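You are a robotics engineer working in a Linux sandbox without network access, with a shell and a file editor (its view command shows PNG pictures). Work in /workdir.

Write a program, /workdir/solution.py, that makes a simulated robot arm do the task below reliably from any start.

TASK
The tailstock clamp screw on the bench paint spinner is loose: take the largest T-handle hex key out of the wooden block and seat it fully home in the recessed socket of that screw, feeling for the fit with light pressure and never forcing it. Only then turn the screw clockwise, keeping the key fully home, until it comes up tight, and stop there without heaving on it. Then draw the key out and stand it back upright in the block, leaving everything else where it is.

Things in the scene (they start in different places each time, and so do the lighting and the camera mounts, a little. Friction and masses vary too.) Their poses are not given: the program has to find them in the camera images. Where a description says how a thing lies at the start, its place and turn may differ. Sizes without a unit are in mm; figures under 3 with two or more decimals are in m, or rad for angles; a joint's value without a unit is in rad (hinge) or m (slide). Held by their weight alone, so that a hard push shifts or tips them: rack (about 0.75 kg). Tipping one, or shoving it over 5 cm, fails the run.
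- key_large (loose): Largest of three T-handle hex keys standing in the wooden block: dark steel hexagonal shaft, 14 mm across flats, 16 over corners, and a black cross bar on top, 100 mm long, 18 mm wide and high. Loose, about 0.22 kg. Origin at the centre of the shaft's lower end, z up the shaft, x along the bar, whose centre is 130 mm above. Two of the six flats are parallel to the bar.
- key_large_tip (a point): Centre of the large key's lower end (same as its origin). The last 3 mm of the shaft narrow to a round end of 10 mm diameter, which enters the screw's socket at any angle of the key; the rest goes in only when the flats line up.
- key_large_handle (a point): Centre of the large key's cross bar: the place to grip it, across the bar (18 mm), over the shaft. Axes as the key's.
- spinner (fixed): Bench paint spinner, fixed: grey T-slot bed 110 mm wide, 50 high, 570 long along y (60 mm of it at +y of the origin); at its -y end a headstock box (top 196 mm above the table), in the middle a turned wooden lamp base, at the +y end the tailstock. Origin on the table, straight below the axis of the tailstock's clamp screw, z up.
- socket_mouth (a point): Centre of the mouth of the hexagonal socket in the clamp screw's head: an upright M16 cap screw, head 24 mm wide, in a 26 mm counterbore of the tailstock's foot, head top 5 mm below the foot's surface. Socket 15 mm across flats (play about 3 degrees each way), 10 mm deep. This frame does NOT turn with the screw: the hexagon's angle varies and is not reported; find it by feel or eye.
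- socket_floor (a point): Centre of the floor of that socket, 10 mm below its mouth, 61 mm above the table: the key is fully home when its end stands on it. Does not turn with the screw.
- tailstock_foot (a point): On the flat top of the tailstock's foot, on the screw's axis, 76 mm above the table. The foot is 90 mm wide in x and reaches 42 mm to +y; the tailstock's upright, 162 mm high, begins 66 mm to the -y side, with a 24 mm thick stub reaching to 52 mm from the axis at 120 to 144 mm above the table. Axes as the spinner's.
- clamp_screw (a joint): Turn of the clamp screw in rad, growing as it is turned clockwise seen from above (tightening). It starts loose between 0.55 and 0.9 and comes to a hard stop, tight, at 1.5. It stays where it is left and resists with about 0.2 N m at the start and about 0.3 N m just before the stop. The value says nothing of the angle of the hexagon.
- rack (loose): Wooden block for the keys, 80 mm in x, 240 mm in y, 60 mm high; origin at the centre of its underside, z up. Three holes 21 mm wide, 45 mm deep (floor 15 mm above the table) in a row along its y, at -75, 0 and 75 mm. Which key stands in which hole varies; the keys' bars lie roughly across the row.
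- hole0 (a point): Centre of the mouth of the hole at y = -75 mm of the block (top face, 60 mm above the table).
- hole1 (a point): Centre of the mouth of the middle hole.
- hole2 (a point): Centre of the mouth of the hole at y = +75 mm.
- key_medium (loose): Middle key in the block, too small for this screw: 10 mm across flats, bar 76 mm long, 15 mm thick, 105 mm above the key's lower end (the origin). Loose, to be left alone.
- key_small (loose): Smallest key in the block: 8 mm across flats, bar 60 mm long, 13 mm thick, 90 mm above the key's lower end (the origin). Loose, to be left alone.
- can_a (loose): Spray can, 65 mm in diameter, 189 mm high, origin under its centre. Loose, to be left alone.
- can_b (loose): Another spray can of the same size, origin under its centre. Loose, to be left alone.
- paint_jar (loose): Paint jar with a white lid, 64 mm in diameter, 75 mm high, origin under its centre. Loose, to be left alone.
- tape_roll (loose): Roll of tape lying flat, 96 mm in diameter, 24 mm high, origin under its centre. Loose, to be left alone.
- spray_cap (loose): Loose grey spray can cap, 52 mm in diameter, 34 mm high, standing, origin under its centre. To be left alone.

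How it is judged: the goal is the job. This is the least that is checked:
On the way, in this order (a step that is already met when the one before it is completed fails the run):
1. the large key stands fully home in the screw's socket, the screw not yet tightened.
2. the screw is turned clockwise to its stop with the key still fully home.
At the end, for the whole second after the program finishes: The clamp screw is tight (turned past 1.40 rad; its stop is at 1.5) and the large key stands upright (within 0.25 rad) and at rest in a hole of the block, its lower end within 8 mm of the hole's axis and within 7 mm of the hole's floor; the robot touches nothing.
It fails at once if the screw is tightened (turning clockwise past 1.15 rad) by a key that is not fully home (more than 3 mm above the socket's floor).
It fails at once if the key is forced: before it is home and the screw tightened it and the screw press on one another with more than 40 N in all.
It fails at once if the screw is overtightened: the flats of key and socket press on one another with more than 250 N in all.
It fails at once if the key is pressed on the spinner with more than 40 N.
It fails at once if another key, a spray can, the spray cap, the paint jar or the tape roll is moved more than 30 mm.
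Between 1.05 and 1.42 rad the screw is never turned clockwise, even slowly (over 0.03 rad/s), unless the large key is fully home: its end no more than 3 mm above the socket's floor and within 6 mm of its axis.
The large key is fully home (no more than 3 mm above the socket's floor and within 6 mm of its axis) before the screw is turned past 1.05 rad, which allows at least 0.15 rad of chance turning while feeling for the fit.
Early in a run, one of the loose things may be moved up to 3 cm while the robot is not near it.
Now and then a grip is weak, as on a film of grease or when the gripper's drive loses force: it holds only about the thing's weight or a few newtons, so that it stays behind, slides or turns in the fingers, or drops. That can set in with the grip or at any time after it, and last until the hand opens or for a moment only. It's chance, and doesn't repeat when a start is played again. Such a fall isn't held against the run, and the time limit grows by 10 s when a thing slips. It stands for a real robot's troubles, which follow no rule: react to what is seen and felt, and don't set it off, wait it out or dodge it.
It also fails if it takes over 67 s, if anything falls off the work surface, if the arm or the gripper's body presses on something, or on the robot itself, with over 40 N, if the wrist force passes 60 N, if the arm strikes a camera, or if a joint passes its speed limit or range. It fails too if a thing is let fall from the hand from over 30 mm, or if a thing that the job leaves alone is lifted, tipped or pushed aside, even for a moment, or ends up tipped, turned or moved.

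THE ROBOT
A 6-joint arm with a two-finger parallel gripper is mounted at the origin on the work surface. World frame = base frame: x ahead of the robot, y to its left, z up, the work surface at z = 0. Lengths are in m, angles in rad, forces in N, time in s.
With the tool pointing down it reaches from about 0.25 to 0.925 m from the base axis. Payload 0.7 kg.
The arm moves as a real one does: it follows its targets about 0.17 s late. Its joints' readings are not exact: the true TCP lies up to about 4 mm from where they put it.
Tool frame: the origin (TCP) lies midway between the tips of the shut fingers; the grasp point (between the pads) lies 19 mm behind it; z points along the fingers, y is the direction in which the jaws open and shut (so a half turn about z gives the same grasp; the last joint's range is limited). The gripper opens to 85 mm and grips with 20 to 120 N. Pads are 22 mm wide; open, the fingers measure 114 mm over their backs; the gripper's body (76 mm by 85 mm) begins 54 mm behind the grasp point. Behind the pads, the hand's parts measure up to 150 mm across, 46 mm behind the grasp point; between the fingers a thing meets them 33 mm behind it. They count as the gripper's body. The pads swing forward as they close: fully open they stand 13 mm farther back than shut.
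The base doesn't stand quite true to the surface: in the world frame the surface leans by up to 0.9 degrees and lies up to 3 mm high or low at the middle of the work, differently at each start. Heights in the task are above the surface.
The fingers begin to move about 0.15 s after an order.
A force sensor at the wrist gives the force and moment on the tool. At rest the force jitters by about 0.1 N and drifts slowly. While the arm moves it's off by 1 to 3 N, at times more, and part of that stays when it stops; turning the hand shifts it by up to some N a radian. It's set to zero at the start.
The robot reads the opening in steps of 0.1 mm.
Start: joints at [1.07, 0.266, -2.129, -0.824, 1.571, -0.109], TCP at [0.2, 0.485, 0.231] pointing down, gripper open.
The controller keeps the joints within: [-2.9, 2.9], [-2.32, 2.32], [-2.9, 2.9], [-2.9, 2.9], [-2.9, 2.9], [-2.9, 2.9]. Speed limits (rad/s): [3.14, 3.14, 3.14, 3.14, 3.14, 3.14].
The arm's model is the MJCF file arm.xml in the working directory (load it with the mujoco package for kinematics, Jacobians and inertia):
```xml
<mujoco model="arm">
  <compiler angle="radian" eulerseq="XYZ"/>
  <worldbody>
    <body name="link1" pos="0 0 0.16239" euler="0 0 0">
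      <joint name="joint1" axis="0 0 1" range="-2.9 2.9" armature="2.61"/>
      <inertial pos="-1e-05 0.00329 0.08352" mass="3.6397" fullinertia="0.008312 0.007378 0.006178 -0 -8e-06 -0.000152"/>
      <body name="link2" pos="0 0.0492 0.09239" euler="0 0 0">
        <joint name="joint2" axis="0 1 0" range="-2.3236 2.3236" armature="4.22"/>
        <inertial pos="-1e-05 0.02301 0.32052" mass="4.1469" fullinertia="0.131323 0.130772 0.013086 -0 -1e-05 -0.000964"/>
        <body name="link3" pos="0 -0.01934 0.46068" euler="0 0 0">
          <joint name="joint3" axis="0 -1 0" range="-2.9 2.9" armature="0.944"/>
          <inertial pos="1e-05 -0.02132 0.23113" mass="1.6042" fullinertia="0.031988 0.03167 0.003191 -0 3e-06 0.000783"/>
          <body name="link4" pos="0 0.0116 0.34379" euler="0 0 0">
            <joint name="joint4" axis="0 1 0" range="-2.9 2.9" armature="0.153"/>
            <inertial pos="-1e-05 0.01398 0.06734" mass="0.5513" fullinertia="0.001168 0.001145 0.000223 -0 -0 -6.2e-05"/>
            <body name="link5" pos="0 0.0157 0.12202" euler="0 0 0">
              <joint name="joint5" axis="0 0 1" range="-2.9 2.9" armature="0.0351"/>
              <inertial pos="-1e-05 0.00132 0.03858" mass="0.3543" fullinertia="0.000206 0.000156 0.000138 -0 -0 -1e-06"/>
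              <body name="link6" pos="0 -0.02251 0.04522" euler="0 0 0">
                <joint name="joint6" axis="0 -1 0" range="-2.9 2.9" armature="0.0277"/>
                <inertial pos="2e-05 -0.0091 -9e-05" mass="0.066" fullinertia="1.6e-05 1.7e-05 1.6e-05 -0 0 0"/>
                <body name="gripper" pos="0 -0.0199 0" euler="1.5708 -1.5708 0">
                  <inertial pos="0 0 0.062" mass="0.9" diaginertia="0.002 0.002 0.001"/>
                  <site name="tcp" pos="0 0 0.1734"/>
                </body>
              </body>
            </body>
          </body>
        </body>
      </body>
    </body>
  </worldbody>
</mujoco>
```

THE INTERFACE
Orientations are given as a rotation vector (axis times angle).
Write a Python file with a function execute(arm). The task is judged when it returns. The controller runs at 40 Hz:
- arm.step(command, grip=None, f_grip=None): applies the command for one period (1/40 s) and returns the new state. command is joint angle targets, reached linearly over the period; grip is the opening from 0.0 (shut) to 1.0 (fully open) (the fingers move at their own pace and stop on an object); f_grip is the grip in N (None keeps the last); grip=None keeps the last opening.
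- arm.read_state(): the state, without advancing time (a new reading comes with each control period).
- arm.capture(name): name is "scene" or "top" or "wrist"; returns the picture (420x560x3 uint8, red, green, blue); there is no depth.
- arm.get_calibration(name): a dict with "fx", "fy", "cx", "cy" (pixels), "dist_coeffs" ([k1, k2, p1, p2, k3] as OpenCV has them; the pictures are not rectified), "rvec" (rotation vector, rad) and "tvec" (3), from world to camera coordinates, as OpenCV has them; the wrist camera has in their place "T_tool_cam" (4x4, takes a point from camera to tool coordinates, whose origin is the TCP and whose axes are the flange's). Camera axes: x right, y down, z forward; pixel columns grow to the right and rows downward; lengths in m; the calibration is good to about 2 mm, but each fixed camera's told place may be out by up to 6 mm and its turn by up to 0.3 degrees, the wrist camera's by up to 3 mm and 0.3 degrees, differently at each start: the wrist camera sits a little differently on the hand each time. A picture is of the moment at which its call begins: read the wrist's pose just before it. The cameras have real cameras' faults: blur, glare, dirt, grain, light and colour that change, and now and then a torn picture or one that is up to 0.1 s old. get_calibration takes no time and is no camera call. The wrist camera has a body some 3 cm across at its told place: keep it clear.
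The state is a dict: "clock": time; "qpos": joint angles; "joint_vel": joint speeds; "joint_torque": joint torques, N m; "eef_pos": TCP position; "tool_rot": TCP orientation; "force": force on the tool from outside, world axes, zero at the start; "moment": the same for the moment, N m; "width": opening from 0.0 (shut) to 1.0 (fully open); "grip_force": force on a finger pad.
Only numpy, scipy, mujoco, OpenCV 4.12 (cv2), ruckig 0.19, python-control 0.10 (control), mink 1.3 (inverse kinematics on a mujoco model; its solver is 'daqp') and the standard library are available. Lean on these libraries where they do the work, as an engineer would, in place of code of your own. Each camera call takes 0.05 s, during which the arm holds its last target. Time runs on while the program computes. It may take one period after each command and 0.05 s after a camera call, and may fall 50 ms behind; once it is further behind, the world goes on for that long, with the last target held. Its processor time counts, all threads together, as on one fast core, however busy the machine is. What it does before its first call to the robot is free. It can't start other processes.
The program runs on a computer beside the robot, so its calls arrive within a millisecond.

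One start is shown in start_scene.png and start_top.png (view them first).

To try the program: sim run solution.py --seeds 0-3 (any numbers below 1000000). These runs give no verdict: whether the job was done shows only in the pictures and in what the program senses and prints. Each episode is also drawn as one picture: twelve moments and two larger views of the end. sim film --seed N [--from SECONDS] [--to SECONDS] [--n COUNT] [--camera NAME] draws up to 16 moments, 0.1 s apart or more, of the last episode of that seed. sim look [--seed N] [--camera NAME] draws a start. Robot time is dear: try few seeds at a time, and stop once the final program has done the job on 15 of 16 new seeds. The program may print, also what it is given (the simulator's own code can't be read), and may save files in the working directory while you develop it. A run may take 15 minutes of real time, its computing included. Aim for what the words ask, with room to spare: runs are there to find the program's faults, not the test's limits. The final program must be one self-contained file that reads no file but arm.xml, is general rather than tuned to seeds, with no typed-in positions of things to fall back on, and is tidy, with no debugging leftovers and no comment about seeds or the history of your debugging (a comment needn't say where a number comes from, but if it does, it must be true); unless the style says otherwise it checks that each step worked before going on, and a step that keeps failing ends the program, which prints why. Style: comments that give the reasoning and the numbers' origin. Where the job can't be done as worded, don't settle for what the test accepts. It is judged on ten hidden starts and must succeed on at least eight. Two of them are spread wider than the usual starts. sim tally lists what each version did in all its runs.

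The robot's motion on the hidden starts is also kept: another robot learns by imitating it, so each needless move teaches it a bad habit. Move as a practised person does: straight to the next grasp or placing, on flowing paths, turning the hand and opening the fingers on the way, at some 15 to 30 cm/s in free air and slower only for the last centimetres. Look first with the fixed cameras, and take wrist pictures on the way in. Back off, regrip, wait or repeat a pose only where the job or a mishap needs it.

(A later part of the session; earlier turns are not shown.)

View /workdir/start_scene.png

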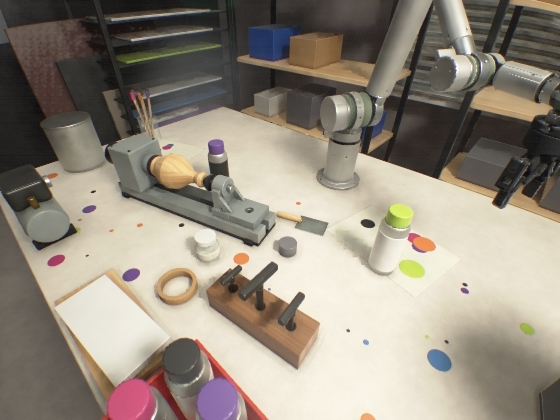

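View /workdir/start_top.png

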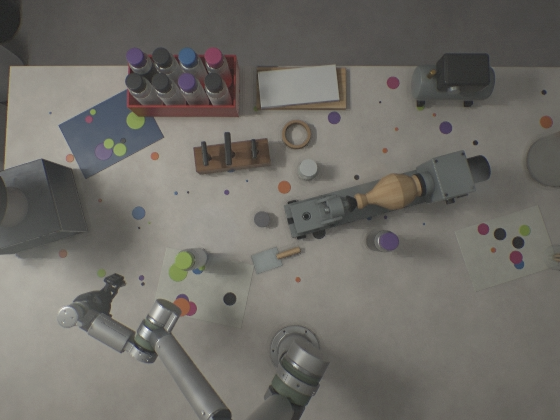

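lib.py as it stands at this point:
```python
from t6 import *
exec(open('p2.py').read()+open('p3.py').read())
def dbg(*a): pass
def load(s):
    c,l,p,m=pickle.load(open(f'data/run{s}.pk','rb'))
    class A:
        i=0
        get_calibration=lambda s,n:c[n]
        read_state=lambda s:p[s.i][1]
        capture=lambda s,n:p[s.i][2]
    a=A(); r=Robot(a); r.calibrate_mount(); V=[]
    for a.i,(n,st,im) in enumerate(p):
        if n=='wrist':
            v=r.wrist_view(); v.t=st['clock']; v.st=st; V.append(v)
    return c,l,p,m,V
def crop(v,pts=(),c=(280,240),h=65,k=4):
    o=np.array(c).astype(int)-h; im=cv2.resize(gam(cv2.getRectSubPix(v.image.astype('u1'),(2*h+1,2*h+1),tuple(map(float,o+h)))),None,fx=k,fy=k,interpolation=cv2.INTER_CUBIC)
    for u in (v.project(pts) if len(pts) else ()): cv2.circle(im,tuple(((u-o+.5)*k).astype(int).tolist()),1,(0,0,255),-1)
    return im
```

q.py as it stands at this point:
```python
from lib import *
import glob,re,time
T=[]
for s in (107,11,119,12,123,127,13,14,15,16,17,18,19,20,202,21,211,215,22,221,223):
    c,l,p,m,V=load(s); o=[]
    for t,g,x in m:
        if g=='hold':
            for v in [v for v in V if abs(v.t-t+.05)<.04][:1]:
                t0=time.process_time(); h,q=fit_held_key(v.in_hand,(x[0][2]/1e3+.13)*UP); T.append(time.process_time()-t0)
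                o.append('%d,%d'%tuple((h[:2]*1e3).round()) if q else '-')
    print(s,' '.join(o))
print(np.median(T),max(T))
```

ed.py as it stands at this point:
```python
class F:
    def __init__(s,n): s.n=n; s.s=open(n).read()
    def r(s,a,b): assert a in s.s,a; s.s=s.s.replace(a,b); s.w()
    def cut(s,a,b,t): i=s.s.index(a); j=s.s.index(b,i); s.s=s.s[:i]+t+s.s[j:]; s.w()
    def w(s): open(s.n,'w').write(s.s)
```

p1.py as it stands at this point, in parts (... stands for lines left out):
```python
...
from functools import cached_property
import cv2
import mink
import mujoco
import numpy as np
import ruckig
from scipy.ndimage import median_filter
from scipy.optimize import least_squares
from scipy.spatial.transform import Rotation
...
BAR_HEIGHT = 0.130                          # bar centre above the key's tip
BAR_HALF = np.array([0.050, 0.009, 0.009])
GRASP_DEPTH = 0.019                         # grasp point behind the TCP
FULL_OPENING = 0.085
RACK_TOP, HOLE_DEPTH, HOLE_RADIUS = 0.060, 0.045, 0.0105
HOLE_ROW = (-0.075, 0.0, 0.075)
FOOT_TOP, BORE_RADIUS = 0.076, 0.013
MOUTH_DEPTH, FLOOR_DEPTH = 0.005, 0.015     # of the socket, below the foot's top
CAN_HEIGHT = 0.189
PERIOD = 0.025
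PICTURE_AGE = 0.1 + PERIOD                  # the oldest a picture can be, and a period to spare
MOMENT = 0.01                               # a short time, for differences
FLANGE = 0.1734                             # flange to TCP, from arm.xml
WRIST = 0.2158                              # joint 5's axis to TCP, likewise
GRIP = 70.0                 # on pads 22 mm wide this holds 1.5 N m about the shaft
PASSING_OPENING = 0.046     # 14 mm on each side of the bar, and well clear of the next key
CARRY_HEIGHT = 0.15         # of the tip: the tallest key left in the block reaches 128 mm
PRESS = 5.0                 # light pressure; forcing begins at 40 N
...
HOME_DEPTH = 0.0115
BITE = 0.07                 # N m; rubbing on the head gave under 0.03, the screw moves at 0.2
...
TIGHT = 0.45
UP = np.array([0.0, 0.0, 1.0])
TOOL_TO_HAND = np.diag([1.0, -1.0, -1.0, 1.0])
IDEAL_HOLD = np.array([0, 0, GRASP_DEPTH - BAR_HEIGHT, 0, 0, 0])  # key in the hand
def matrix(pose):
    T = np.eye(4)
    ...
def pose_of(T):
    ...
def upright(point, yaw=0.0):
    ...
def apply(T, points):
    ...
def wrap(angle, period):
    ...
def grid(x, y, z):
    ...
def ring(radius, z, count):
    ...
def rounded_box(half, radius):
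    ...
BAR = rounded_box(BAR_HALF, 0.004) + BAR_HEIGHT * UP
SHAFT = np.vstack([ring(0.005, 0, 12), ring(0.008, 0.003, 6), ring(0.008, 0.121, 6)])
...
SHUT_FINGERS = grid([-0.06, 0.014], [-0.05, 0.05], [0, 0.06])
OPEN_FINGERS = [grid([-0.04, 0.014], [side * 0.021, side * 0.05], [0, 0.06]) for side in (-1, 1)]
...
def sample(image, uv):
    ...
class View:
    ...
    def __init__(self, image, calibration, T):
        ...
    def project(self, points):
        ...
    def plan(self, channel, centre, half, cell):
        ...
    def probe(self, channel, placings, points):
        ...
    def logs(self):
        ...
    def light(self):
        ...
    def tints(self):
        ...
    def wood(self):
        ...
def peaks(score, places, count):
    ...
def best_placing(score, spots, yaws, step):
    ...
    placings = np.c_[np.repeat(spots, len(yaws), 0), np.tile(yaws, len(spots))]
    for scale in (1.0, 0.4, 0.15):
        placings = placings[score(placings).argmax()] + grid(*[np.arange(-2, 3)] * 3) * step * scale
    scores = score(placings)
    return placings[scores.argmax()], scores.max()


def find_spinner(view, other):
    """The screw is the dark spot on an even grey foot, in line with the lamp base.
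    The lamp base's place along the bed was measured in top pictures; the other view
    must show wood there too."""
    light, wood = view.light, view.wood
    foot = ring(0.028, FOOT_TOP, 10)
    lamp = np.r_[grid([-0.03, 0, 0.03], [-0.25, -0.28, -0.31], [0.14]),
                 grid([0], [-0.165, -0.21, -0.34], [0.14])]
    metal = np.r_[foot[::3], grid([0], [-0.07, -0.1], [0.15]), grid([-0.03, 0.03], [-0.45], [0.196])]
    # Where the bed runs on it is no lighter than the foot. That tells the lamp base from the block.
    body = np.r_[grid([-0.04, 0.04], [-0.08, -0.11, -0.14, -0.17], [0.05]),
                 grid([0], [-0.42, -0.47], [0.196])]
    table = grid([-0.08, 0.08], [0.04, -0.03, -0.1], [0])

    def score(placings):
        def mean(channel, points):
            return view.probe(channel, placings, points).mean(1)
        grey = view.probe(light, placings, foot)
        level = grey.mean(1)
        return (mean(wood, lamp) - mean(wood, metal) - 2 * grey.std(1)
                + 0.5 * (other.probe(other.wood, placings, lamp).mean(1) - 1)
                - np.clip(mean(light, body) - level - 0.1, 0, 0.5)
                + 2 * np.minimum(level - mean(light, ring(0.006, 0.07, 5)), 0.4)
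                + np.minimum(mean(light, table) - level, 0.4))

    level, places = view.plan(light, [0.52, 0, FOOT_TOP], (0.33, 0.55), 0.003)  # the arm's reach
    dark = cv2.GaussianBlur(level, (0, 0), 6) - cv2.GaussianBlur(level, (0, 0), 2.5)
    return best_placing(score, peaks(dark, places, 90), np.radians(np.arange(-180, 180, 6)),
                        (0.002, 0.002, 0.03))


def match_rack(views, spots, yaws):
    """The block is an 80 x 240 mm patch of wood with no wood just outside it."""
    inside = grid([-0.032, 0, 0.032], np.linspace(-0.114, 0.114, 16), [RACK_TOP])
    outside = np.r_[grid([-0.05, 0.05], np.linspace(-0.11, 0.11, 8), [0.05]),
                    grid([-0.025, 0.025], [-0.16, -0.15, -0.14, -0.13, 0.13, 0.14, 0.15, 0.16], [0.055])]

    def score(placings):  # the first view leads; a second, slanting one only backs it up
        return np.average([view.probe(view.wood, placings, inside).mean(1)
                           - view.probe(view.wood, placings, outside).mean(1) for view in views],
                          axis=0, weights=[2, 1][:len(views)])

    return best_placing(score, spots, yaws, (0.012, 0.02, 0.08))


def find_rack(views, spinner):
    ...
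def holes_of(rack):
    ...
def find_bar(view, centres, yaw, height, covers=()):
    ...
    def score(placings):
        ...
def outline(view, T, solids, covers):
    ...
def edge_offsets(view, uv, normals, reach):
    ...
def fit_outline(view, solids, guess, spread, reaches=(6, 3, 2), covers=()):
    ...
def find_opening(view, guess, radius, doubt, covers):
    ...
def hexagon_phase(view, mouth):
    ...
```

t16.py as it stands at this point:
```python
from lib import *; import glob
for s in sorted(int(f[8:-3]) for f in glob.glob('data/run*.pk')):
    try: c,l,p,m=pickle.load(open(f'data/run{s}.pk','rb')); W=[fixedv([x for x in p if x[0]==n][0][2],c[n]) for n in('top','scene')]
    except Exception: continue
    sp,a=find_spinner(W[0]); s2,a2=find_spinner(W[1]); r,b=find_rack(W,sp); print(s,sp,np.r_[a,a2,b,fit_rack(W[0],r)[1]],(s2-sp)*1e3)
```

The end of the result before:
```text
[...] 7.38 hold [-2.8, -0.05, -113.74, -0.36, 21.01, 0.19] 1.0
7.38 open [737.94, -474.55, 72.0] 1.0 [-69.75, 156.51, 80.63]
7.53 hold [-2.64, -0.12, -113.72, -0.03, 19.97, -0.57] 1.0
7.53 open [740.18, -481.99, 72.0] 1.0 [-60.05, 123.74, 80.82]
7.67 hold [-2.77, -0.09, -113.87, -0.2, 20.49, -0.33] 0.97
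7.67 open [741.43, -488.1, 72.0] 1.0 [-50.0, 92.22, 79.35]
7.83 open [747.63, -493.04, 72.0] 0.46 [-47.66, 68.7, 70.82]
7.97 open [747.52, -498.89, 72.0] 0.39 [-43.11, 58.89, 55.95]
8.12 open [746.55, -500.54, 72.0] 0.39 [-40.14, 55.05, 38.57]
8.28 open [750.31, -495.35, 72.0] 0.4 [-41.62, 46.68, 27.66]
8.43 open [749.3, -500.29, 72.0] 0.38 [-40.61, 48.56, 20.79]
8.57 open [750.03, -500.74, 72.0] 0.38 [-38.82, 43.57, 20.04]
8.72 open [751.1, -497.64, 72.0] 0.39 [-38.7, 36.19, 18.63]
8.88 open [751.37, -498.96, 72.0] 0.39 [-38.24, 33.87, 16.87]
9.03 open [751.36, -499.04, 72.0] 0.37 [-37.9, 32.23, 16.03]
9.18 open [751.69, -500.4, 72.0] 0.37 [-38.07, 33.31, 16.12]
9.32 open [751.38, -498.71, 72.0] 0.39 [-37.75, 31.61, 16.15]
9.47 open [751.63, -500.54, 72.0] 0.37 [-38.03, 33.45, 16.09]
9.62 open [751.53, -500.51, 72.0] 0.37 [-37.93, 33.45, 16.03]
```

```bash
cd /workdir && ls *.py data | tr '\n' ' '; ls pics | grep -v film | head -20; grep -l look *.py; cat > q.py <<'EOF'
from lib import *
c,l,p,m,V=load(225)
def fv(n):
    cal=c[n]; T=np.eye(4); T[:3,:3]=Rotation.from_rotvec(cal['rvec']).as_matrix(); T[:3,3]=cal['tvec']; return View([x[2] for x in p if x[0]==n][0],cal,np.linalg.inv(T))
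top,scene=fv('top'),fv('scene')
print(find_spinner(top,scene),find_spinner(scene,top))
level, places = top.plan(top.light, [0.52, 0, FOOT_TOP], (0.33, 0.55), 0.003)
dark = cv2.GaussianBlur(level, (0, 0), 6) - cv2.GaussianBlur(level, (0, 0), 2.5)
P=peaks(dark,places,90); print([(i,x.round(3)) for i,x in enumerate(P) if np.linalg.norm(x-[.45,-.1])<.08])
a=cv2.resize(top.image[...,::-1].astype('u1'),None,fx=2,fy=2,interpolation=cv2.INTER_CUBIC)
for u in top.project(np.c_[P,np.full(90,FOOT_TOP)]): cv2.circle(a,tuple((u*2+.5).astype(int).tolist()),2,(0,0,255),-1)
b=np.vstack([cv2.resize(crop(top,(),(335,212),35,6),(560,420)),scene.image[...,::-1].astype('u1')])
cv2.imwrite('m.png',np.hstack([a,b]))
EOF
python q.py
```

View /workdir/m.png

```text
base.py dev.py devtail.py e_tidy.py e_w.py e_x.py e_y.py e_z.py ed.py ex1.py grab.py hl.py inj_cap.py inj_hex.py inj_pos.py inj_roll.py inj_stop.py inj_weak.py lib.py mont.py p1.py p2.py p3.py pl.py q.py solution.py t1.py t10.py t11.py t12.py t13.py t14.py t15.py t16.py t17.py t18.py t2.py t3.py t4.py t5.py t6.py t7.py t8.py t9.py  data: ex1.pk racks.pkl run0.pk run1.pk run10.pk run107.pk run11.pk run119.pk run12.pk run123.pk run127.pk run13.pk run14.pk run15.pk run16.pk run17.pk run18.pk run19.pk run2.pk run20.pk run202.pk run21.pk run211.pk run215.pk run22.pk run221.pk run223.pk run225.pk run3.pk run4.pk run5.pk run6.pk run7.pk run8.pk run9.pk start0.pk start1.pk start2.pk start3.pk start4.pk start5.pk start6.pk start7.pk start8.pk start9.pk look_1.png
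look_2.png
look_3.png
look_4.png
look_5.png
look_6.png
look_7.png
part_0_1.png
part_1_10.png
part_2_11.png
part_3_202.png
part_4_223.png
part_5_223.png
dev.py
e_tidy.py
p1.py
p3.py
solution.py
(array([ 0.72, -0.48, -1.93]), np.float32(1.4015763)) (array([ 0.45, -0.11,  0.08]), np.float32(1.9045877))
[(11, array([ 0.38, -0.07])), (47, array([ 0.45, -0.06])), (52, array([ 0.51, -0.08]))]
```

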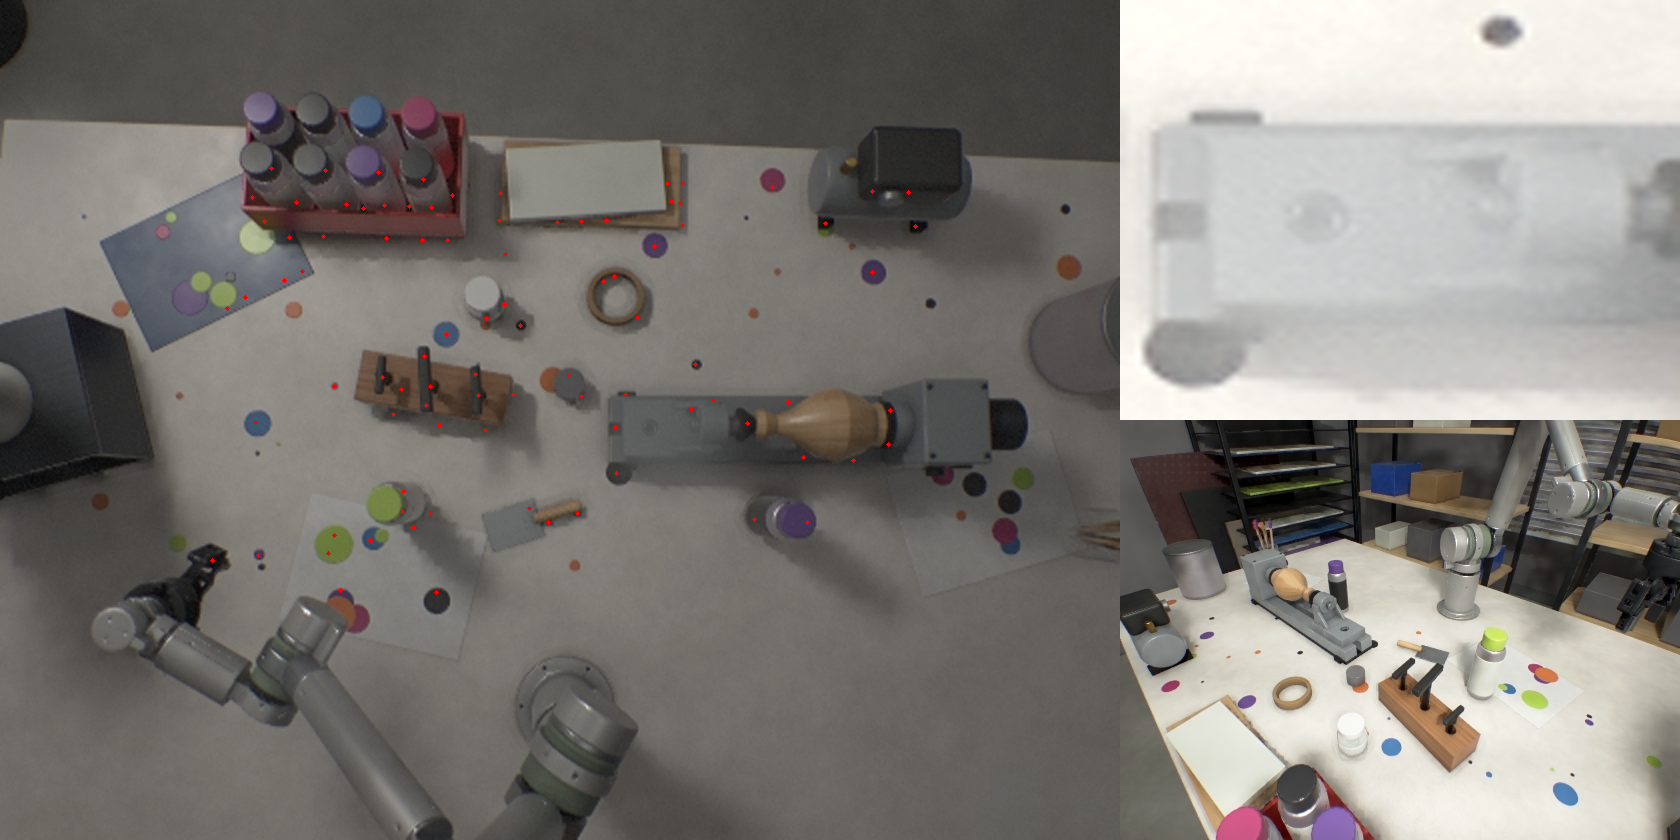

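```bash
cd /workdir && cat t17.py t18.py | head -60; ls -d */; ls pics/look* | wc -l; sim look --help 2>&1 | head
```

```text
from lib import *
D=[pickle.load(open(f'data/start{s}.pk','rb')) for s in range(10)]; C={}
for n in('top','scene'): C[n]=dict(D[0]['c'+n],**{k:np.mean([d['c'+n][k] for d in D],0) for k in('rvec','tvec')})
I=[]
for s in range(100,140):
    W=[fixedv(cv2.imread(f'lk/{n}_{s}.png')[...,::-1].copy(),C[n]) for n in('top','scene')]; v=W[0]
    sp,a=find_spinner(*W); r,b=find_rack(W,sp); r,q=fit_rack(v,r); k,c=find_bar(v,holes_of(r),r[2],.145)
    print(s,np.r_[sp[2],a,b,q,c],can_near(v,k,sp),can_near(v,np.array([.27,.1]),np.array([.27,-.5])))
    im=gam(v.image); P=lambda x:tuple(v.project(x).round().astype(int).tolist()); cv2.circle(im,P(np.r_[sp[:2],.076]),8,(0,0,255)); T=matrix(upright([*k[:2],.145],k[2])); cv2.line(im,P(apply(T,[-.05,0,0])),P(apply(T,[.05,0,0])),(0,255,0)); I.append(im[120:280,110:400])
mont(I,6)
from lib import *
np.set_printoptions(precision=1)
for s in (3,4,5,6,7,8,12,13,14,16,17,107,119,123,127):
    c,l,p,m,V=load(s); S=[];Q=[]; T=0
    for t,tag,x in m:
        if tag=='open' and t<8.2:
            v=min(V,key=lambda v:abs(v.t+.05-t)); t0=time.time(); o,q=find_opening(v,x[0]/1e3,.013,.022,[apply(v.hand@matrix(IDEAL_HOLD),y) for y in (BAR,SHAFT)]); T=max(T,time.time()-t0); Q.append(int(q*100))
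            if q>.65: S.append((v,o,q))
    o,n=triangulate(S,o[2]); tr=[x for x in m if x[1]=='tri'][0][2][0]; print(s,Q,o*1e3-tr,n,'%.3f'%T,[x[2][0][2].round(1) for x in m if x[1]=='sunk'][-1])
data/
lk/
pics/
7
usage: sim look [-h] [--seed SEED] [--camera CAMERA]

options:
  -h, --help       show this help message and exit
  --seed SEED
  --camera CAMERA
```

```bash
cd /workdir && cat > e_v.py <<'EOF'
from ed import F
a=F('p1.py')
a.cut("def find_spinner(view, other):","def match_rack",'''def spinner_score(view, placings):
    """The screw is a dark spot on an even foot that is darker than the table, in line with
    the lamp base. The places of the parts along the bed were measured in top pictures."""
    light, wood = view.light, view.wood
    foot = ring(0.028, FOOT_TOP, 10)
    lamp = np.r_[grid([-0.03, 0, 0.03], [-0.25, -0.28, -0.31], [0.14]),
                 grid([0], [-0.165, -0.21, -0.34], [0.14])]
    metal = np.r_[foot[::3], grid([0], [-0.07, -0.1], [0.15]), grid([-0.03, 0.03], [-0.45], [0.196])]
    # Where the bed runs on it is no lighter than the foot. That tells the lamp base from the block.
    body = np.r_[grid([-0.04, 0.04], [-0.08, -0.11, -0.14, -0.17], [0.05]),
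                 grid([0], [-0.42, -0.47], [0.196])]
    table = grid([-0.08, 0.08], [0.04, -0.03, -0.1], [0])

    def mean(channel, points):
        return view.probe(channel, placings, points).mean(1)

    grey = view.probe(light, placings, foot)
    level = grey.mean(1)
    return (1.5 * mean(wood, lamp) - mean(wood, metal) - 2 * grey.std(1)
            - np.clip(mean(light, body) - level - 0.1, 0, 0.5)
            + 2 * np.minimum(level - mean(light, ring(0.006, 0.07, 5)), 0.4)
            + np.minimum(mean(light, table) - level, 0.4))


def find_spinner(views):
    """The spinner's placing and its mean score. A glint can hide the screw from one camera,
    which then prefers a spot of paint, so each camera's find is put to the other as well."""
    def search(view, spots, yaws, step=0.002):
        return best_placing(lambda placings: spinner_score(view, placings), spots, yaws, (step, step, 0.03))

    finds = []
    for view in views:
        level, places = view.plan(view.light, [0.52, 0, FOOT_TOP], (0.33, 0.55), 0.003)  # the arm's reach
        dark = cv2.GaussianBlur(level, (0, 0), 6) - cv2.GaussianBlur(level, (0, 0), 2.5)
        found, _ = search(view, peaks(dark, places, 90), np.radians(np.arange(-180, 180, 6)))
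        # The cameras' calibrations can differ by over a centimetre.
        finds.append([search(judge, [found[:2]], found[2:], 0.005) for judge in views])
    placings, scores = zip(*max(finds, key=lambda find: sum(score for _, score in find)))
    # The first view places it better, unless it plainly lacks the dark spot (worth 0.8).
    return placings[int(scores[1] > scores[0] + 0.3)], np.mean(scores)


''')
EOF
cp p1.py p1_old.txt; python e_v.py; head -5 t6.py; cat > q.py <<'EOF'
from lib import *
import glob,re
src=open('p1_old.txt').read(); exec(src[src.index('def find_spinner'):src.index('def match_rack')].replace('find_spinner','old_find'))
D=[pickle.load(open(f'data/start{s}.pk','rb')) for s in range(10)]; C={}
for n in('top','scene'): C[n]=dict(D[0]['c'+n],**{k:np.mean([d['c'+n][k] for d in D],0) for k in('rvec','tvec')})
A=[(f'lk{s}',[fixedv(cv2.imread(f'lk/{n}_{s}.png')[...,::-1].copy(),C[n]) for n in('top','scene')],None) for s in range(100,140)]
for f in sorted(glob.glob('data/run*.pk')):
    try:
        c,l,p,m=pickle.load(open(f,'rb')); tr=[x[0][:2]/1e3 for t,g,x in m if g=='tri']
        A.append((f,[fixedv([x[2] for x in p if x[0]==n][0],c[n]) for n in('top','scene')],tr[0] if tr else None))
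    except Exception: pass
for s,d in enumerate(D):
    try: A.append((f'st{s}',[fixedv(d[n] if np.ndim(d[n])==3 else d[n][0],d['c'+n]) for n in('top','scene')],None))
    except Exception as e: print(d.keys()); break
for n,W,tr in A:
    t0=time.process_time(); sp,sc=find_spinner(W); t1=time.process_time()-t0; o,so=old_find(*W); o2,so2=old_find(*W[::-1])
    ev=lambda q:[round(float(best_placing(lambda P:spinner_score(v,P),[q[:2]],q[2:],(.005,.005,.03))[1]),2) for v in W]
    print(n,'%.2f'%sc,'dtop %.0f dscene %.0f'%(np.linalg.norm((sp-o)[:2])*1e3,np.linalg.norm((sp-o2)[:2])*1e3),ev(o),ev(o2),'' if tr is None else ((sp[:2]-tr)*1e3).round(),'%.2f'%t1)
EOF
python q.py
```

```text
from mont import *; from p1 import *; import pickle,time
np.set_printoptions(precision=2,suppress=True,linewidth=200)
def fixedv(im,c):
    T=np.eye(4); T[:3,:3]=Rotation.from_rotvec(c['rvec']).as_matrix(); T[:3,3]=c['tvec']; return View(im,c,np.linalg.inv(T))
def handT(st):
lk100 1.81 dtop 9 dscene 30 [2.36, 2.16] [2.18, 2.32]  0.15
lk101 2.22 dtop 38 dscene 2 [2.58, 1.69] [2.05, 2.44]  0.18
lk102 2.59 dtop 6 dscene 17 [2.58, 2.6] [2.56, 2.6]  0.15
lk103 2.48 dtop 1 dscene 13 [2.5, 2.46] [2.5, 2.47]  0.14
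lk104 2.07 dtop 45 dscene 4 [2.64, 2.2] [1.71, 2.66]  0.14
lk105 2.10 dtop 41 dscene 8 [2.66, 1.46] [2.12, 2.09]  0.11
lk106 2.41 dtop 10 dscene 14 [2.43, 2.26] [2.44, 2.37]  0.15
lk107 2.09 dtop 30 dscene 1 [2.47, 1.81] [1.86, 2.39]  0.16
lk108 1.92 dtop 10 dscene 54 [2.63, 1.46] [2.14, 2.25]  0.15
lk109 2.61 dtop 4 dscene 21 [2.68, 2.52] [2.53, 2.53]  0.16
lk110 2.42 dtop 0 dscene 27 [2.66, 2.13] [1.84, 2.46]  0.12
lk111 2.63 dtop 3 dscene 15 [2.68, 2.58] [2.68, 2.51]  0.13
lk112 2.12 dtop 9 dscene 58 [2.6, 2.07] [1.77, 2.47]  0.16
lk113 1.86 dtop 4 dscene 46 [2.61, 1.08] [1.4, 2.48]  0.18
lk114 2.45 dtop 3 dscene 22 [2.53, 2.33] [2.53, 2.36]  0.17
lk115 2.29 dtop 0 dscene 31 [2.61, 1.94] [1.84, 2.56]  0.17
lk116 2.30 dtop 20 dscene 2 [2.07, 2.52] [2.07, 2.52]  0.16
lk117 1.95 dtop 0 dscene 382 [2.64, 1.26] [1.14, 2.0]  0.15
lk118 1.90 dtop 2 dscene 48 [2.53, 1.35] [1.29, 2.17]  0.19
lk119 1.74 dtop 3 dscene 37 [2.56, 1.01] [1.87, 2.18]  0.18
lk120 2.49 dtop 1 dscene 15 [2.65, 2.33] [2.65, 2.34]  0.17
lk121 2.53 dtop 1 dscene 19 [2.69, 2.37] [2.68, 2.39]  0.18
lk122 2.39 dtop 7 dscene 19 [2.28, 2.21] [2.26, 2.57]  0.11
lk123 2.17 dtop 26 dscene 2 [1.96, 2.22] [1.86, 2.47]  0.15
lk124 2.29 dtop 1 dscene 26 [2.59, 2.0] [2.01, 2.38]  0.16
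lk125 2.25 dtop 40 dscene 0 [2.44, 1.24] [1.94, 2.56]  0.17
lk126 2.07 dtop 11 dscene 53 [2.64, 1.78] [1.52, 2.51]  0.20
lk127 1.74 dtop 49 dscene 1 [2.43, 1.43] [1.37, 2.24]  0.18
lk128 2.16 dtop 1 dscene 82 [2.46, 2.07] [0.5, 2.27]  0.17
lk129 2.06 dtop 6 dscene 41 [2.64, 1.19] [1.42, 2.51]  0.15
lk130 2.14 dtop 12 dscene 390 [2.56, 1.84] [1.74, 1.85]  0.15
lk131 2.60 dtop 6 dscene 18 [2.67, 2.55] [2.67, 2.54]  0.15
lk132 2.49 dtop 8 dscene 14 [2.5, 2.48] [2.5, 2.48]  0.13
lk133 1.81 dtop 2 dscene 53 [2.6, 0.99] [1.8, 2.29]  0.14
lk134 2.57 dtop 6 dscene 20 [2.6, 2.47] [2.57, 2.52]  0.14
lk135 2.47 dtop 14 dscene 16 [2.52, 2.1] [2.42, 2.53]  0.14
lk136 2.32 dtop 31 dscene 4 [2.63, 1.71] [2.13, 2.49]  0.14
lk137 2.27 dtop 33 dscene 2 [2.55, 2.25] [1.98, 2.55]  0.15
lk138 2.52 dtop 0 dscene 5 [2.57, 2.48] [2.57, 2.48]  0.15
lk139 2.64 dtop 4 dscene 16 [2.69, 2.39] [2.68, 2.6]  0.15
data/run0.pk 2.53 dtop 0 dscene 14 [2.58, 2.48] [2.58, 2.48] [10.  1.] 0.15
data/run107.pk 2.45 dtop 4 dscene 7 [2.46, 2.43] [2.46, 2.43] [ 5. -2.] 0.14
data/run11.pk 2.29 dtop 2 dscene 4 [2.21, 2.37] [2.21, 2.38] [-6.  2.] 0.13
data/run119.pk 2.39 dtop 9 dscene 17 [2.56, 2.06] [2.53, 2.24] [2. 5.] 0.14
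data/run12.pk 2.38 dtop 7 dscene 13 [2.41, 2.36] [2.41, 2.36] [-3.  8.] 0.14
data/run123.pk 2.23 dtop 13 dscene 2 [1.98, 2.48] [1.98, 2.48] [-3. -6.] 0.14
data/run127.pk 2.33 dtop 1 dscene 11 [2.43, 2.22] [2.43, 2.22] [2. 3.] 0.14
data/run13.pk 2.55 dtop 1 dscene 5 [2.58, 2.52] [2.58, 2.52] [0. 2.] 0.14
data/run14.pk 2.58 dtop 0 dscene 5 [2.63, 2.54] [2.63, 2.54] [-6.  6.] 0.15
data/run15.pk 2.63 dtop 4 dscene 11 [2.62, 2.64] [2.62, 2.64] [-8.  8.] 0.15
data/run16.pk 2.33 dtop 1 dscene 10 [2.51, 2.15] [2.51, 2.15] [-7.  1.] 0.13
data/run17.pk 2.52 dtop 5 dscene 16 [2.6, 2.45] [2.6, 2.45] [-4. 16.] 0.12
data/run18.pk 2.62 dtop 2 dscene 8 [2.6, 2.65] [2.6, 2.65] [-5.  9.] 0.13
data/run19.pk 2.50 dtop 4 dscene 18 [2.69, 2.3] [2.69, 2.31] [ 8. 12.] 0.13
data/run20.pk 2.61 dtop 0 dscene 12 [2.65, 2.57] [2.65, 2.57] [ 4. -8.] 0.18
data/run202.pk 2.55 dtop 0 dscene 6 [2.63, 2.47] [2.63, 2.48] [ 1. -3.] 0.14
data/run21.pk 2.51 dtop 5 dscene 17 [2.63, 2.39] [2.63, 2.33] [ 6. -2.] 0.14
data/run211.pk 2.54 dtop 1 dscene 2 [2.44, 2.64] [2.44, 2.64] [-8. -2.] 0.14
data/run215.pk 2.52 dtop 5 dscene 12 [2.54, 2.49] [2.54, 2.49] [-12.   3.] 0.14
data/run22.pk 2.56 dtop 3 dscene 6 [2.64, 2.48] [2.64, 2.48] [4. 3.] 0.15
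data/run221.pk 2.51 dtop 11 dscene 23 [2.49, 2.54] [2.49, 2.54] [-11.   6.] 0.16
data/run223.pk 2.47 dtop 1 dscene 12 [2.53, 2.42] [2.53, 2.42] [-1.  9.] 0.14
data/run225.pk 2.09 dtop 453 dscene 4 [1.9, 1.95] [1.73, 2.45]  0.13
data/run3.pk 2.55 dtop 0 dscene 15 [2.59, 2.51] [2.58, 2.51] [  1. -11.] 0.14
data/run4.pk 2.60 dtop 2 dscene 6 [2.62, 2.58] [2.62, 2.58] [-5. -6.] 0.14
data/run5.pk 2.60 dtop 0 dscene 7 [2.56, 2.64] [2.55, 2.65] [ 3. -2.] 0.15
data/run6.pk 2.55 dtop 1 dscene 7 [2.64, 2.47] [2.64, 2.47] [-8. -4.] 0.16
data/run7.pk 2.61 dtop 0 dscene 12 [2.64, 2.57] [2.64, 2.58] [2. 1.] 0.17
data/run8.pk 2.53 dtop 5 dscene 9 [2.67, 2.39] [2.67, 2.4] [ 5. -0.] 0.16
data/run9.pk 2.43 dtop 0 dscene 2 [2.39, 2.47] [2.39, 2.47] [-3. -1.] 0.15
st0 2.51 dtop 2 dscene 20 [2.58, 2.43] [2.58, 2.43]  0.16
st1 2.51 dtop 0 dscene 12 [2.49, 2.52] [2.49, 2.52]  0.15
st2 2.57 dtop 0 dscene 10 [2.66, 2.46] [2.66, 2.47]  0.15
st3 2.55 dtop 0 dscene 16 [2.58, 2.53] [2.58, 2.52]  0.14
st4 2.57 dtop 0 dscene 12 [2.59, 2.55] [2.59, 2.54]  0.15
st5 2.61 dtop 0 dscene 3 [2.55, 2.66] [2.54, 2.66]  0.15
st6 2.53 dtop 1 dscene 8 [2.63, 2.43] [2.63, 2.44]  0.17
st7 2.62 dtop 1 dscene 6 [2.65, 2.57] [2.65, 2.58]  0.16
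st8 2.54 dtop 0 dscene 6 [2.69, 2.4] [2.69, 2.4]  0.18
st9 2.43 dtop 1 dscene 9 [2.39, 2.47] [2.39, 2.47]  0.14
```

```bash
cd /workdir && cat > e_u.py <<'EOF'
from ed import F
a=F('p1.py')
a.r("""    level = grey.mean(1)
    return (1.5""","""    level, bed = grey.mean(1), mean(light, body)
    return (1.5""")
a.r("- np.clip(mean(light, body) - level - 0.1, 0, 0.5)","- np.clip(bed - level - 0.1, 0, 0.5)")
a.r("+ np.minimum(mean(light, table) - level, 0.4))","+ 3 * np.minimum(mean(light, table) - np.maximum(level, bed), 0.3))")
a.cut("        # The cameras' calibrations can differ","def match_rack",'''        # Each judge may shift it a little: the cameras' calibrations differ by about a centimetre.
        finds.append((found, np.mean([search(judge, [found[:2]], found[2:], 0.004)[1] for judge in views])))
    return finds[int(finds[1][1] > finds[0][1] + 0.1)]  # the first view, from above, places it better


''')
EOF
python e_u.py; sed -i 's/(.005,.005,.03)/(.004,.004,.03)/' q.py; python q.py | awk '{printf "%s | ", $0; if(NR%2==0) print ""}'
```

```text
lk100 1.92 dtop 10 dscene 33 [2.62, 2.24] [1.97, 2.62]  0.12 | lk101 2.69 dtop 39 dscene 3 [3.17, 1.82] [2.56, 2.83]  0.11 | 
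lk102 3.12 dtop 3 dscene 15 [3.18, 3.07] [3.06, 3.18]  0.11 | lk103 2.98 dtop 0 dscene 12 [2.97, 3.0] [2.97, 3.0]  0.11 | 
lk104 2.68 dtop 11 dscene 37 [3.18, 2.64] [2.12, 3.16]  0.10 | lk105 2.59 dtop 8 dscene 45 [3.2, 1.96] [2.7, 2.62]  0.09 | 
lk106 2.68 dtop 9 dscene 18 [2.79, 2.21] [2.68, 2.59]  0.10 | lk107 2.51 dtop 7 dscene 36 [2.86, 2.17] [1.78, 2.8]  0.10 | 
lk108 2.75 dtop 44 dscene 0 [3.19, 1.91] [2.64, 2.85]  0.10 | lk109 3.14 dtop 3 dscene 21 [3.18, 3.07] [2.73, 3.13]  0.13 | 
lk110 2.61 dtop 3 dscene 28 [3.19, 2.02] [1.98, 2.97]  0.16 | lk111 3.04 dtop 5 dscene 20 [3.18, 3.07] [3.09, 3.04]  0.15 | 
lk112 2.61 dtop 5 dscene 50 [3.19, 2.48] [2.04, 3.01]  0.17 | lk113 2.20 dtop 2 dscene 49 [3.18, 1.28] [1.71, 3.08]  0.17 | 
lk114 2.94 dtop 1 dscene 21 [3.04, 2.84] [2.82, 2.95]  0.15 | lk115 2.67 dtop 31 dscene 0 [3.19, 2.18] [2.24, 3.11]  0.15 | 
lk116 2.69 dtop 1 dscene 21 [2.46, 2.94] [2.37, 3.08]  0.16 | lk117 1.90 dtop 1 dscene 382 [3.18, 0.65] [1.03, 2.1]  0.15 | 
lk118 2.27 dtop 6 dscene 41 [3.01, 1.55] [1.85, 2.34]  0.15 | lk119 2.01 dtop 3 dscene 38 [3.12, 1.15] [2.31, 2.15]  0.16 | 
lk120 2.97 dtop 2 dscene 18 [3.18, 2.78] [3.17, 2.84]  0.17 | lk121 3.00 dtop 0 dscene 19 [3.19, 2.82] [3.06, 2.92]  0.15 | 
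lk122 2.87 dtop 7 dscene 19 [2.85, 2.41] [2.65, 3.16]  0.16 | lk123 2.48 dtop 24 dscene 1 [2.3, 2.55] [1.99, 2.92]  0.15 | 
lk124 2.51 dtop 2 dscene 28 [3.18, 1.95] [2.53, 2.68]  0.16 | lk125 2.75 dtop 40 dscene 2 [2.91, 1.74] [2.36, 3.16]  0.15 | 
lk126 2.52 dtop 7 dscene 43 [3.19, 2.27] [1.86, 2.97]  0.17 | lk127 1.96 dtop 1 dscene 51 [2.81, 1.54] [1.55, 2.84]  0.12 | 
lk128 2.58 dtop 0 dscene 83 [2.83, 2.53] [0.61, 2.85]  0.13 | lk129 2.39 dtop 3 dscene 38 [3.17, 1.59] [2.04, 2.97]  0.13 | 
lk130 2.46 dtop 11 dscene 390 [3.11, 1.73] [1.4, 2.04]  0.09 | lk131 3.16 dtop 5 dscene 20 [3.18, 3.13] [3.17, 3.13]  0.14 | 
lk132 2.96 dtop 4 dscene 9 [3.0, 2.91] [3.0, 2.92]  0.14 | lk133 1.83 dtop 9 dscene 58 [3.18, 0.47] [1.97, 2.81]  0.10 | 
lk134 3.13 dtop 24 dscene 2 [3.17, 2.83] [3.1, 3.12]  0.13 | lk135 2.87 dtop 3 dscene 25 [3.1, 2.36] [2.53, 3.06]  0.13 | 
lk136 2.86 dtop 31 dscene 0 [3.19, 2.06] [2.69, 3.02]  0.13 | lk137 2.79 dtop 32 dscene 1 [3.08, 2.51] [2.48, 3.12]  0.11 | 
lk138 3.06 dtop 2 dscene 7 [3.16, 2.95] [3.17, 2.95]  0.13 | lk139 3.16 dtop 6 dscene 14 [3.19, 2.72] [3.18, 3.15]  0.13 | 
data/run0.pk 3.07 dtop 6 dscene 17 [3.16, 2.99] [3.15, 2.99] [10.  7.] 0.13 | data/run107.pk 2.81 dtop 3 dscene 8 [2.84, 2.78] [2.84, 2.78] [ 4. -2.] 0.13 | 
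data/run11.pk 2.81 dtop 1 dscene 4 [2.71, 2.91] [2.71, 2.91] [-6.  1.] 0.12 | data/run119.pk 2.47 dtop 1 dscene 25 [3.12, 1.83] [3.03, 2.24] [ 3. 14.] 0.13 | 
data/run12.pk 2.71 dtop 7 dscene 13 [2.7, 2.72] [2.7, 2.72] [-3.  8.] 0.14 | data/run123.pk 2.62 dtop 3 dscene 11 [2.31, 2.92] [2.31, 2.92] [-1.  5.] 0.13 | 
data/run127.pk 2.80 dtop 0 dscene 11 [2.81, 2.79] [2.81, 2.79] [2. 4.] 0.13 | data/run13.pk 3.13 dtop 3 dscene 7 [3.18, 3.08] [3.18, 3.08] [2. 1.] 0.10 | 
data/run14.pk 3.15 dtop 0 dscene 5 [3.18, 3.11] [3.18, 3.11] [-6.  6.] 0.09 | data/run15.pk 3.17 dtop 8 dscene 9 [3.18, 3.17] [3.18, 3.16] [-4.  3.] 0.14 | 
data/run16.pk 2.81 dtop 1 dscene 12 [3.03, 2.58] [3.03, 2.58] [-9.  0.] 0.13 | data/run17.pk 3.06 dtop 9 dscene 17 [3.18, 2.95] [3.18, 2.92] [-11.  13.] 0.13 | 
data/run18.pk 3.15 dtop 3 dscene 5 [3.15, 3.15] [3.15, 3.15] [-1.  9.] 0.12 | data/run19.pk 3.04 dtop 0 dscene 16 [3.19, 2.89] [3.18, 2.9] [7. 8.] 0.12 | 
data/run20.pk 3.16 dtop 6 dscene 13 [3.18, 3.14] [3.18, 3.14] [  4. -14.] 0.10 | data/run202.pk 3.13 dtop 4 dscene 4 [3.19, 3.06] [3.19, 3.06] [ 3. -0.] 0.09 | 
data/run21.pk 2.73 dtop 12 dscene 21 [3.19, 2.64] [3.18, 2.45] [ 1. 14.] 0.10 | data/run211.pk 3.07 dtop 0 dscene 3 [2.99, 3.15] [2.99, 3.15] [-9. -1.] 0.12 | 
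data/run215.pk 3.01 dtop 0 dscene 8 [3.06, 2.96] [3.06, 2.97] [-9.  7.] 0.12 | data/run22.pk 3.09 dtop 0 dscene 6 [3.17, 3.01] [3.17, 3.01] [2. 2.] 0.13 | 
data/run221.pk 2.95 dtop 11 dscene 23 [2.96, 3.12] [2.88, 3.13] [-10.   7.] 0.12 | data/run223.pk 2.95 dtop 1 dscene 12 [3.01, 2.89] [3.01, 2.91] [-1.  9.] 0.13 | 
data/run225.pk 2.13 dtop 433 dscene 63 [2.02, 2.05] [2.04, 2.89]  0.11 | data/run3.pk 3.11 dtop 0 dscene 15 [3.19, 3.03] [3.18, 3.04] [  2. -11.] 0.13 | 
data/run4.pk 3.16 dtop 5 dscene 6 [3.18, 3.14] [3.18, 3.15] [-2. -5.] 0.12 | data/run5.pk 3.14 dtop 1 dscene 7 [3.13, 3.16] [3.13, 3.16] [ 2. -2.] 0.12 | 
data/run6.pk 3.08 dtop 0 dscene 6 [3.15, 3.0] [3.15, 3.01] [-8. -4.] 0.13 | data/run7.pk 3.17 dtop 3 dscene 13 [3.19, 3.17] [3.19, 3.17] [4. 3.] 0.10 | 
data/run8.pk 3.08 dtop 8 dscene 2 [3.17, 2.98] [3.17, 2.98] [-6.  4.] 0.10 | data/run9.pk 2.77 dtop 0 dscene 2 [2.63, 2.9] [2.63, 2.9] [-3. -1.] 0.09 | 
st0 2.98 dtop 0 dscene 18 [3.15, 2.82] [3.14, 2.82]  0.09 | st1 2.97 dtop 0 dscene 12 [2.93, 3.0] [2.93, 3.0]  0.10 | 
st2 3.12 dtop 0 dscene 10 [3.19, 3.05] [3.19, 3.06]  0.10 | st3 3.13 dtop 1 dscene 15 [3.18, 3.09] [3.18, 3.09]  0.09 | 
st4 3.11 dtop 13 dscene 15 [3.17, 3.08] [3.17, 3.08]  0.09 | st5 3.15 dtop 1 dscene 1 [3.13, 3.17] [3.12, 3.17]  0.09 | 
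st6 3.04 dtop 3 dscene 10 [3.13, 2.94] [3.13, 2.94]  0.09 | st7 3.18 dtop 6 dscene 2 [3.19, 3.18] [3.19, 3.18]  0.10 | 
st8 3.09 dtop 0 dscene 6 [3.19, 2.98] [3.19, 2.99]  0.10 | st9 2.76 dtop 0 dscene 10 [2.61, 2.9] [2.62, 2.9]  0.10 |
```

```bash
cd /workdir && cat > e_t.py <<'EOF'
from ed import F
a=F('p1.py')
a.cut("def spinner_score(","def match_rack",'''def machine_score(view, placings):
    """The spinner is a grey bed, darker than the table beside it, with the wooden lamp base
    in its middle. The places of the parts along the bed were measured in top pictures."""
    lamp = np.r_[grid([-0.03, 0, 0.03], [-0.25, -0.28, -0.31], [0.14]),
                 grid([0], [-0.165, -0.21, -0.34], [0.14])]
    metal = np.r_[ring(0.028, FOOT_TOP, 4), grid([0], [-0.07, -0.1], [0.15]),
                  grid([-0.03, 0.03], [-0.45], [0.196])]
    # Where the bed runs on it is no lighter than the foot. That tells the lamp base from the block.
    body = np.r_[grid([-0.04, 0.04], [-0.08, -0.11, -0.14, -0.17], [0.05]),
                 grid([0], [-0.42, -0.47], [0.196])]
    table = grid([-0.08, 0.08], [0.04, -0.03, -0.1], [0])

    def mean(channel, points):
        return view.probe(channel, placings, points).mean(1)

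    foot = mean(view.light, metal[:4])
    return (1.5 * mean(view.wood, lamp) - mean(view.wood, metal)
            - np.clip(mean(view.light, body) - foot - 0.1, 0, 0.5)
            + 3 * np.minimum(mean(view.light, table) - foot, 0.3))


def find_spinner(view, views):
    """Of the dark spots on an even ground in one view, the screw is the one that has the
    spinner round it in all views. Returns its placing and score."""
    def score(placings):
        foot = view.probe(view.light, placings, ring(0.028, FOOT_TOP, 10))
        screw = view.probe(view.light, placings, ring(0.006, 0.07, 5))
        return (2 * np.minimum(foot.mean(1) - screw.mean(1), 0.4) - 2 * foot.std(1)
                + np.mean([machine_score(each, placings) for each in views], 0))

    level, places = view.plan(view.light, [0.52, 0, FOOT_TOP], (0.33, 0.55), 0.003)  # the arm's reach
    dark = cv2.GaussianBlur(level, (0, 0), 6) - cv2.GaussianBlur(level, (0, 0), 2.5)
    return best_placing(score, peaks(dark, places, 90), np.radians(np.arange(-180, 180, 6)),
                        (0.001, 0.001, 0.03))


''')
EOF
python e_t.py; python - <<'EOF'
s=open('/workdir/q.py').read(); s=s[:s.index('for n,W,tr in A:')]+'''for n,W,tr in A:
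    t0=time.process_time(); (a,sa),(b,sb)=[find_spinner(v,W) for v in W]; t1=time.process_time()-t0
    if '225' in n: tr=np.array([.45,-.112])
    ref=old_find(*W)[0][:2] if tr is None else tr
    print(n,'top %.2f (%.0f) scene %.2f (%.0f) %.2fs'%(sa,np.linalg.norm(a[:2]-ref)*1e3,sb,np.linalg.norm(b[:2]-ref)*1e3,t1))
'''
open('/workdir/q.py','w').write(s)
EOF
python q.py | awk '{printf "%s | ", $0; if(NR%3==0) print ""}'
```

```text
lk100 top 2.36 (51) scene 2.43 (23) 0.19s | lk101 top 2.85 (3) scene 2.85 (35) 0.18s | lk102 top 3.10 (6) scene 3.04 (15) 0.13s | 
lk103 top 2.99 (3) scene 2.79 (8) 0.14s | lk104 top 3.16 (5) scene 2.99 (43) 0.13s | lk105 top 2.90 (7) scene 2.50 (48) 0.14s | 
lk106 top 2.69 (2) scene 2.80 (22) 0.14s | lk107 top 2.80 (4) scene 2.89 (30) 0.14s | lk108 top 2.94 (1) scene 2.72 (47) 0.13s | 
lk109 top 3.10 (4) scene 3.07 (20) 0.14s | lk110 top 3.01 (7) scene 2.95 (30) 0.13s | lk111 top 3.08 (4) scene 2.98 (18) 0.14s | 
lk112 top 2.86 (3) scene 2.58 (53) 0.13s | lk113 top 2.57 (8) scene 2.61 (49) 0.14s | lk114 top 3.08 (2) scene 2.87 (22) 0.15s | 
lk115 top 3.05 (7) scene 2.99 (31) 0.14s | lk116 top 2.70 (0) scene 2.77 (20) 0.14s | lk117 top 2.48 (5) scene 2.49 (53) 0.14s | 
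lk118 top 2.56 (5) scene 2.38 (47) 0.14s | lk119 top 2.36 (7) scene 2.03 (43) 0.14s | lk120 top 3.09 (8) scene 2.89 (16) 0.15s | 
lk121 top 3.12 (4) scene 2.83 (20) 0.14s | lk122 top 2.99 (4) scene 2.86 (26) 0.13s | lk123 top 2.15 (4) scene 2.43 (24) 0.14s | 
lk124 top 3.02 (5) scene 2.76 (30) 0.15s | lk125 top 2.69 (2) scene 2.79 (40) 0.16s | lk126 top 2.99 (2) scene 2.67 (39) 0.14s | 
lk127 top 2.30 (1) scene 2.18 (52) 0.14s | lk128 top 2.72 (3) scene 2.49 (24) 0.14s | lk129 top 2.47 (7) scene 2.94 (36) 0.13s | 
lk130 top 2.48 (5) scene 2.12 (386) 0.14s | lk131 top 3.09 (8) scene 3.10 (16) 0.12s | lk132 top 2.95 (9) scene 2.85 (6) 0.12s | 
lk133 top 2.91 (6) scene 2.30 (56) 0.12s | lk134 top 2.82 (8) scene 2.74 (23) 0.15s | lk135 top 2.95 (9) scene 2.64 (29) 0.14s | 
lk136 top 2.81 (46) scene 2.85 (34) 0.15s | lk137 top 2.99 (3) scene 2.86 (31) 0.15s | lk138 top 3.05 (5) scene 3.05 (5) 0.13s | 
lk139 top 3.18 (3) scene 3.14 (22) 0.14s | data/run0.pk top 3.14 (11) scene 2.95 (6) 0.14s | data/run107.pk top 2.65 (5) scene 2.80 (11) 0.14s | 
data/run11.pk top 2.89 (7) scene 2.65 (4) 0.14s | data/run119.pk top 2.74 (12) scene 2.49 (7) 0.15s | data/run12.pk top 2.74 (2) scene 2.56 (2) 0.16s | 
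data/run123.pk top 2.36 (5) scene 2.74 (5) 0.16s | data/run127.pk top 2.96 (3) scene 2.56 (3) 0.14s | data/run13.pk top 3.11 (1) scene 3.09 (6) 0.14s | 
data/run14.pk top 3.18 (8) scene 2.97 (6) 0.20s | data/run15.pk top 3.17 (8) scene 3.17 (9) 0.19s | data/run16.pk top 2.90 (9) scene 2.53 (11) 0.14s | 
data/run17.pk top 3.11 (13) scene 2.91 (6) 0.14s | data/run18.pk top 3.15 (5) scene 3.13 (7) 0.14s | data/run19.pk top 3.16 (7) scene 2.77 (6) 0.12s | 
data/run20.pk top 3.18 (11) scene 3.06 (10) 0.13s | data/run202.pk top 3.18 (2) scene 2.97 (6) 0.14s | data/run21.pk top 2.78 (12) scene 2.65 (8) 0.13s | 
data/run211.pk top 3.07 (9) scene 3.02 (5) 0.13s | data/run215.pk top 2.98 (9) scene 2.94 (11) 0.12s | data/run22.pk top 3.08 (4) scene 3.06 (5) 0.13s | 
data/run221.pk top 2.97 (8) scene 2.87 (7) 0.13s | data/run223.pk top 2.97 (10) scene 2.77 (2) 0.13s | data/run225.pk top 2.23 (65) scene 2.42 (1) 0.12s | 
data/run3.pk top 3.10 (9) scene 3.09 (8) 0.14s | data/run4.pk top 3.17 (4) scene 3.14 (7) 0.13s | data/run5.pk top 3.14 (2) scene 3.13 (3) 0.13s | 
data/run6.pk top 3.13 (1) scene 3.06 (5) 0.13s | data/run7.pk top 3.18 (2) scene 3.16 (4) 0.13s | data/run8.pk top 3.17 (2) scene 2.93 (5) 0.14s | 
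data/run9.pk top 2.77 (2) scene 2.67 (4) 0.13s | st0 top 3.08 (9) scene 2.88 (16) 0.13s | st1 top 2.99 (4) scene 2.68 (15) 0.13s | 
st2 top 3.14 (3) scene 3.05 (12) 0.13s | st3 top 3.10 (3) scene 3.12 (16) 0.13s | st4 top 3.08 (8) scene 3.12 (9) 0.12s | 
st5 top 3.13 (2) scene 3.14 (4) 0.13s | st6 top 3.12 (1) scene 3.00 (6) 0.12s | st7 top 3.18 (5) scene 3.17 (6) 0.12s | 
st8 top 3.19 (2) scene 2.93 (5) 0.14s | st9 top 2.74 (3) scene 2.64 (9) 0.14s |
```

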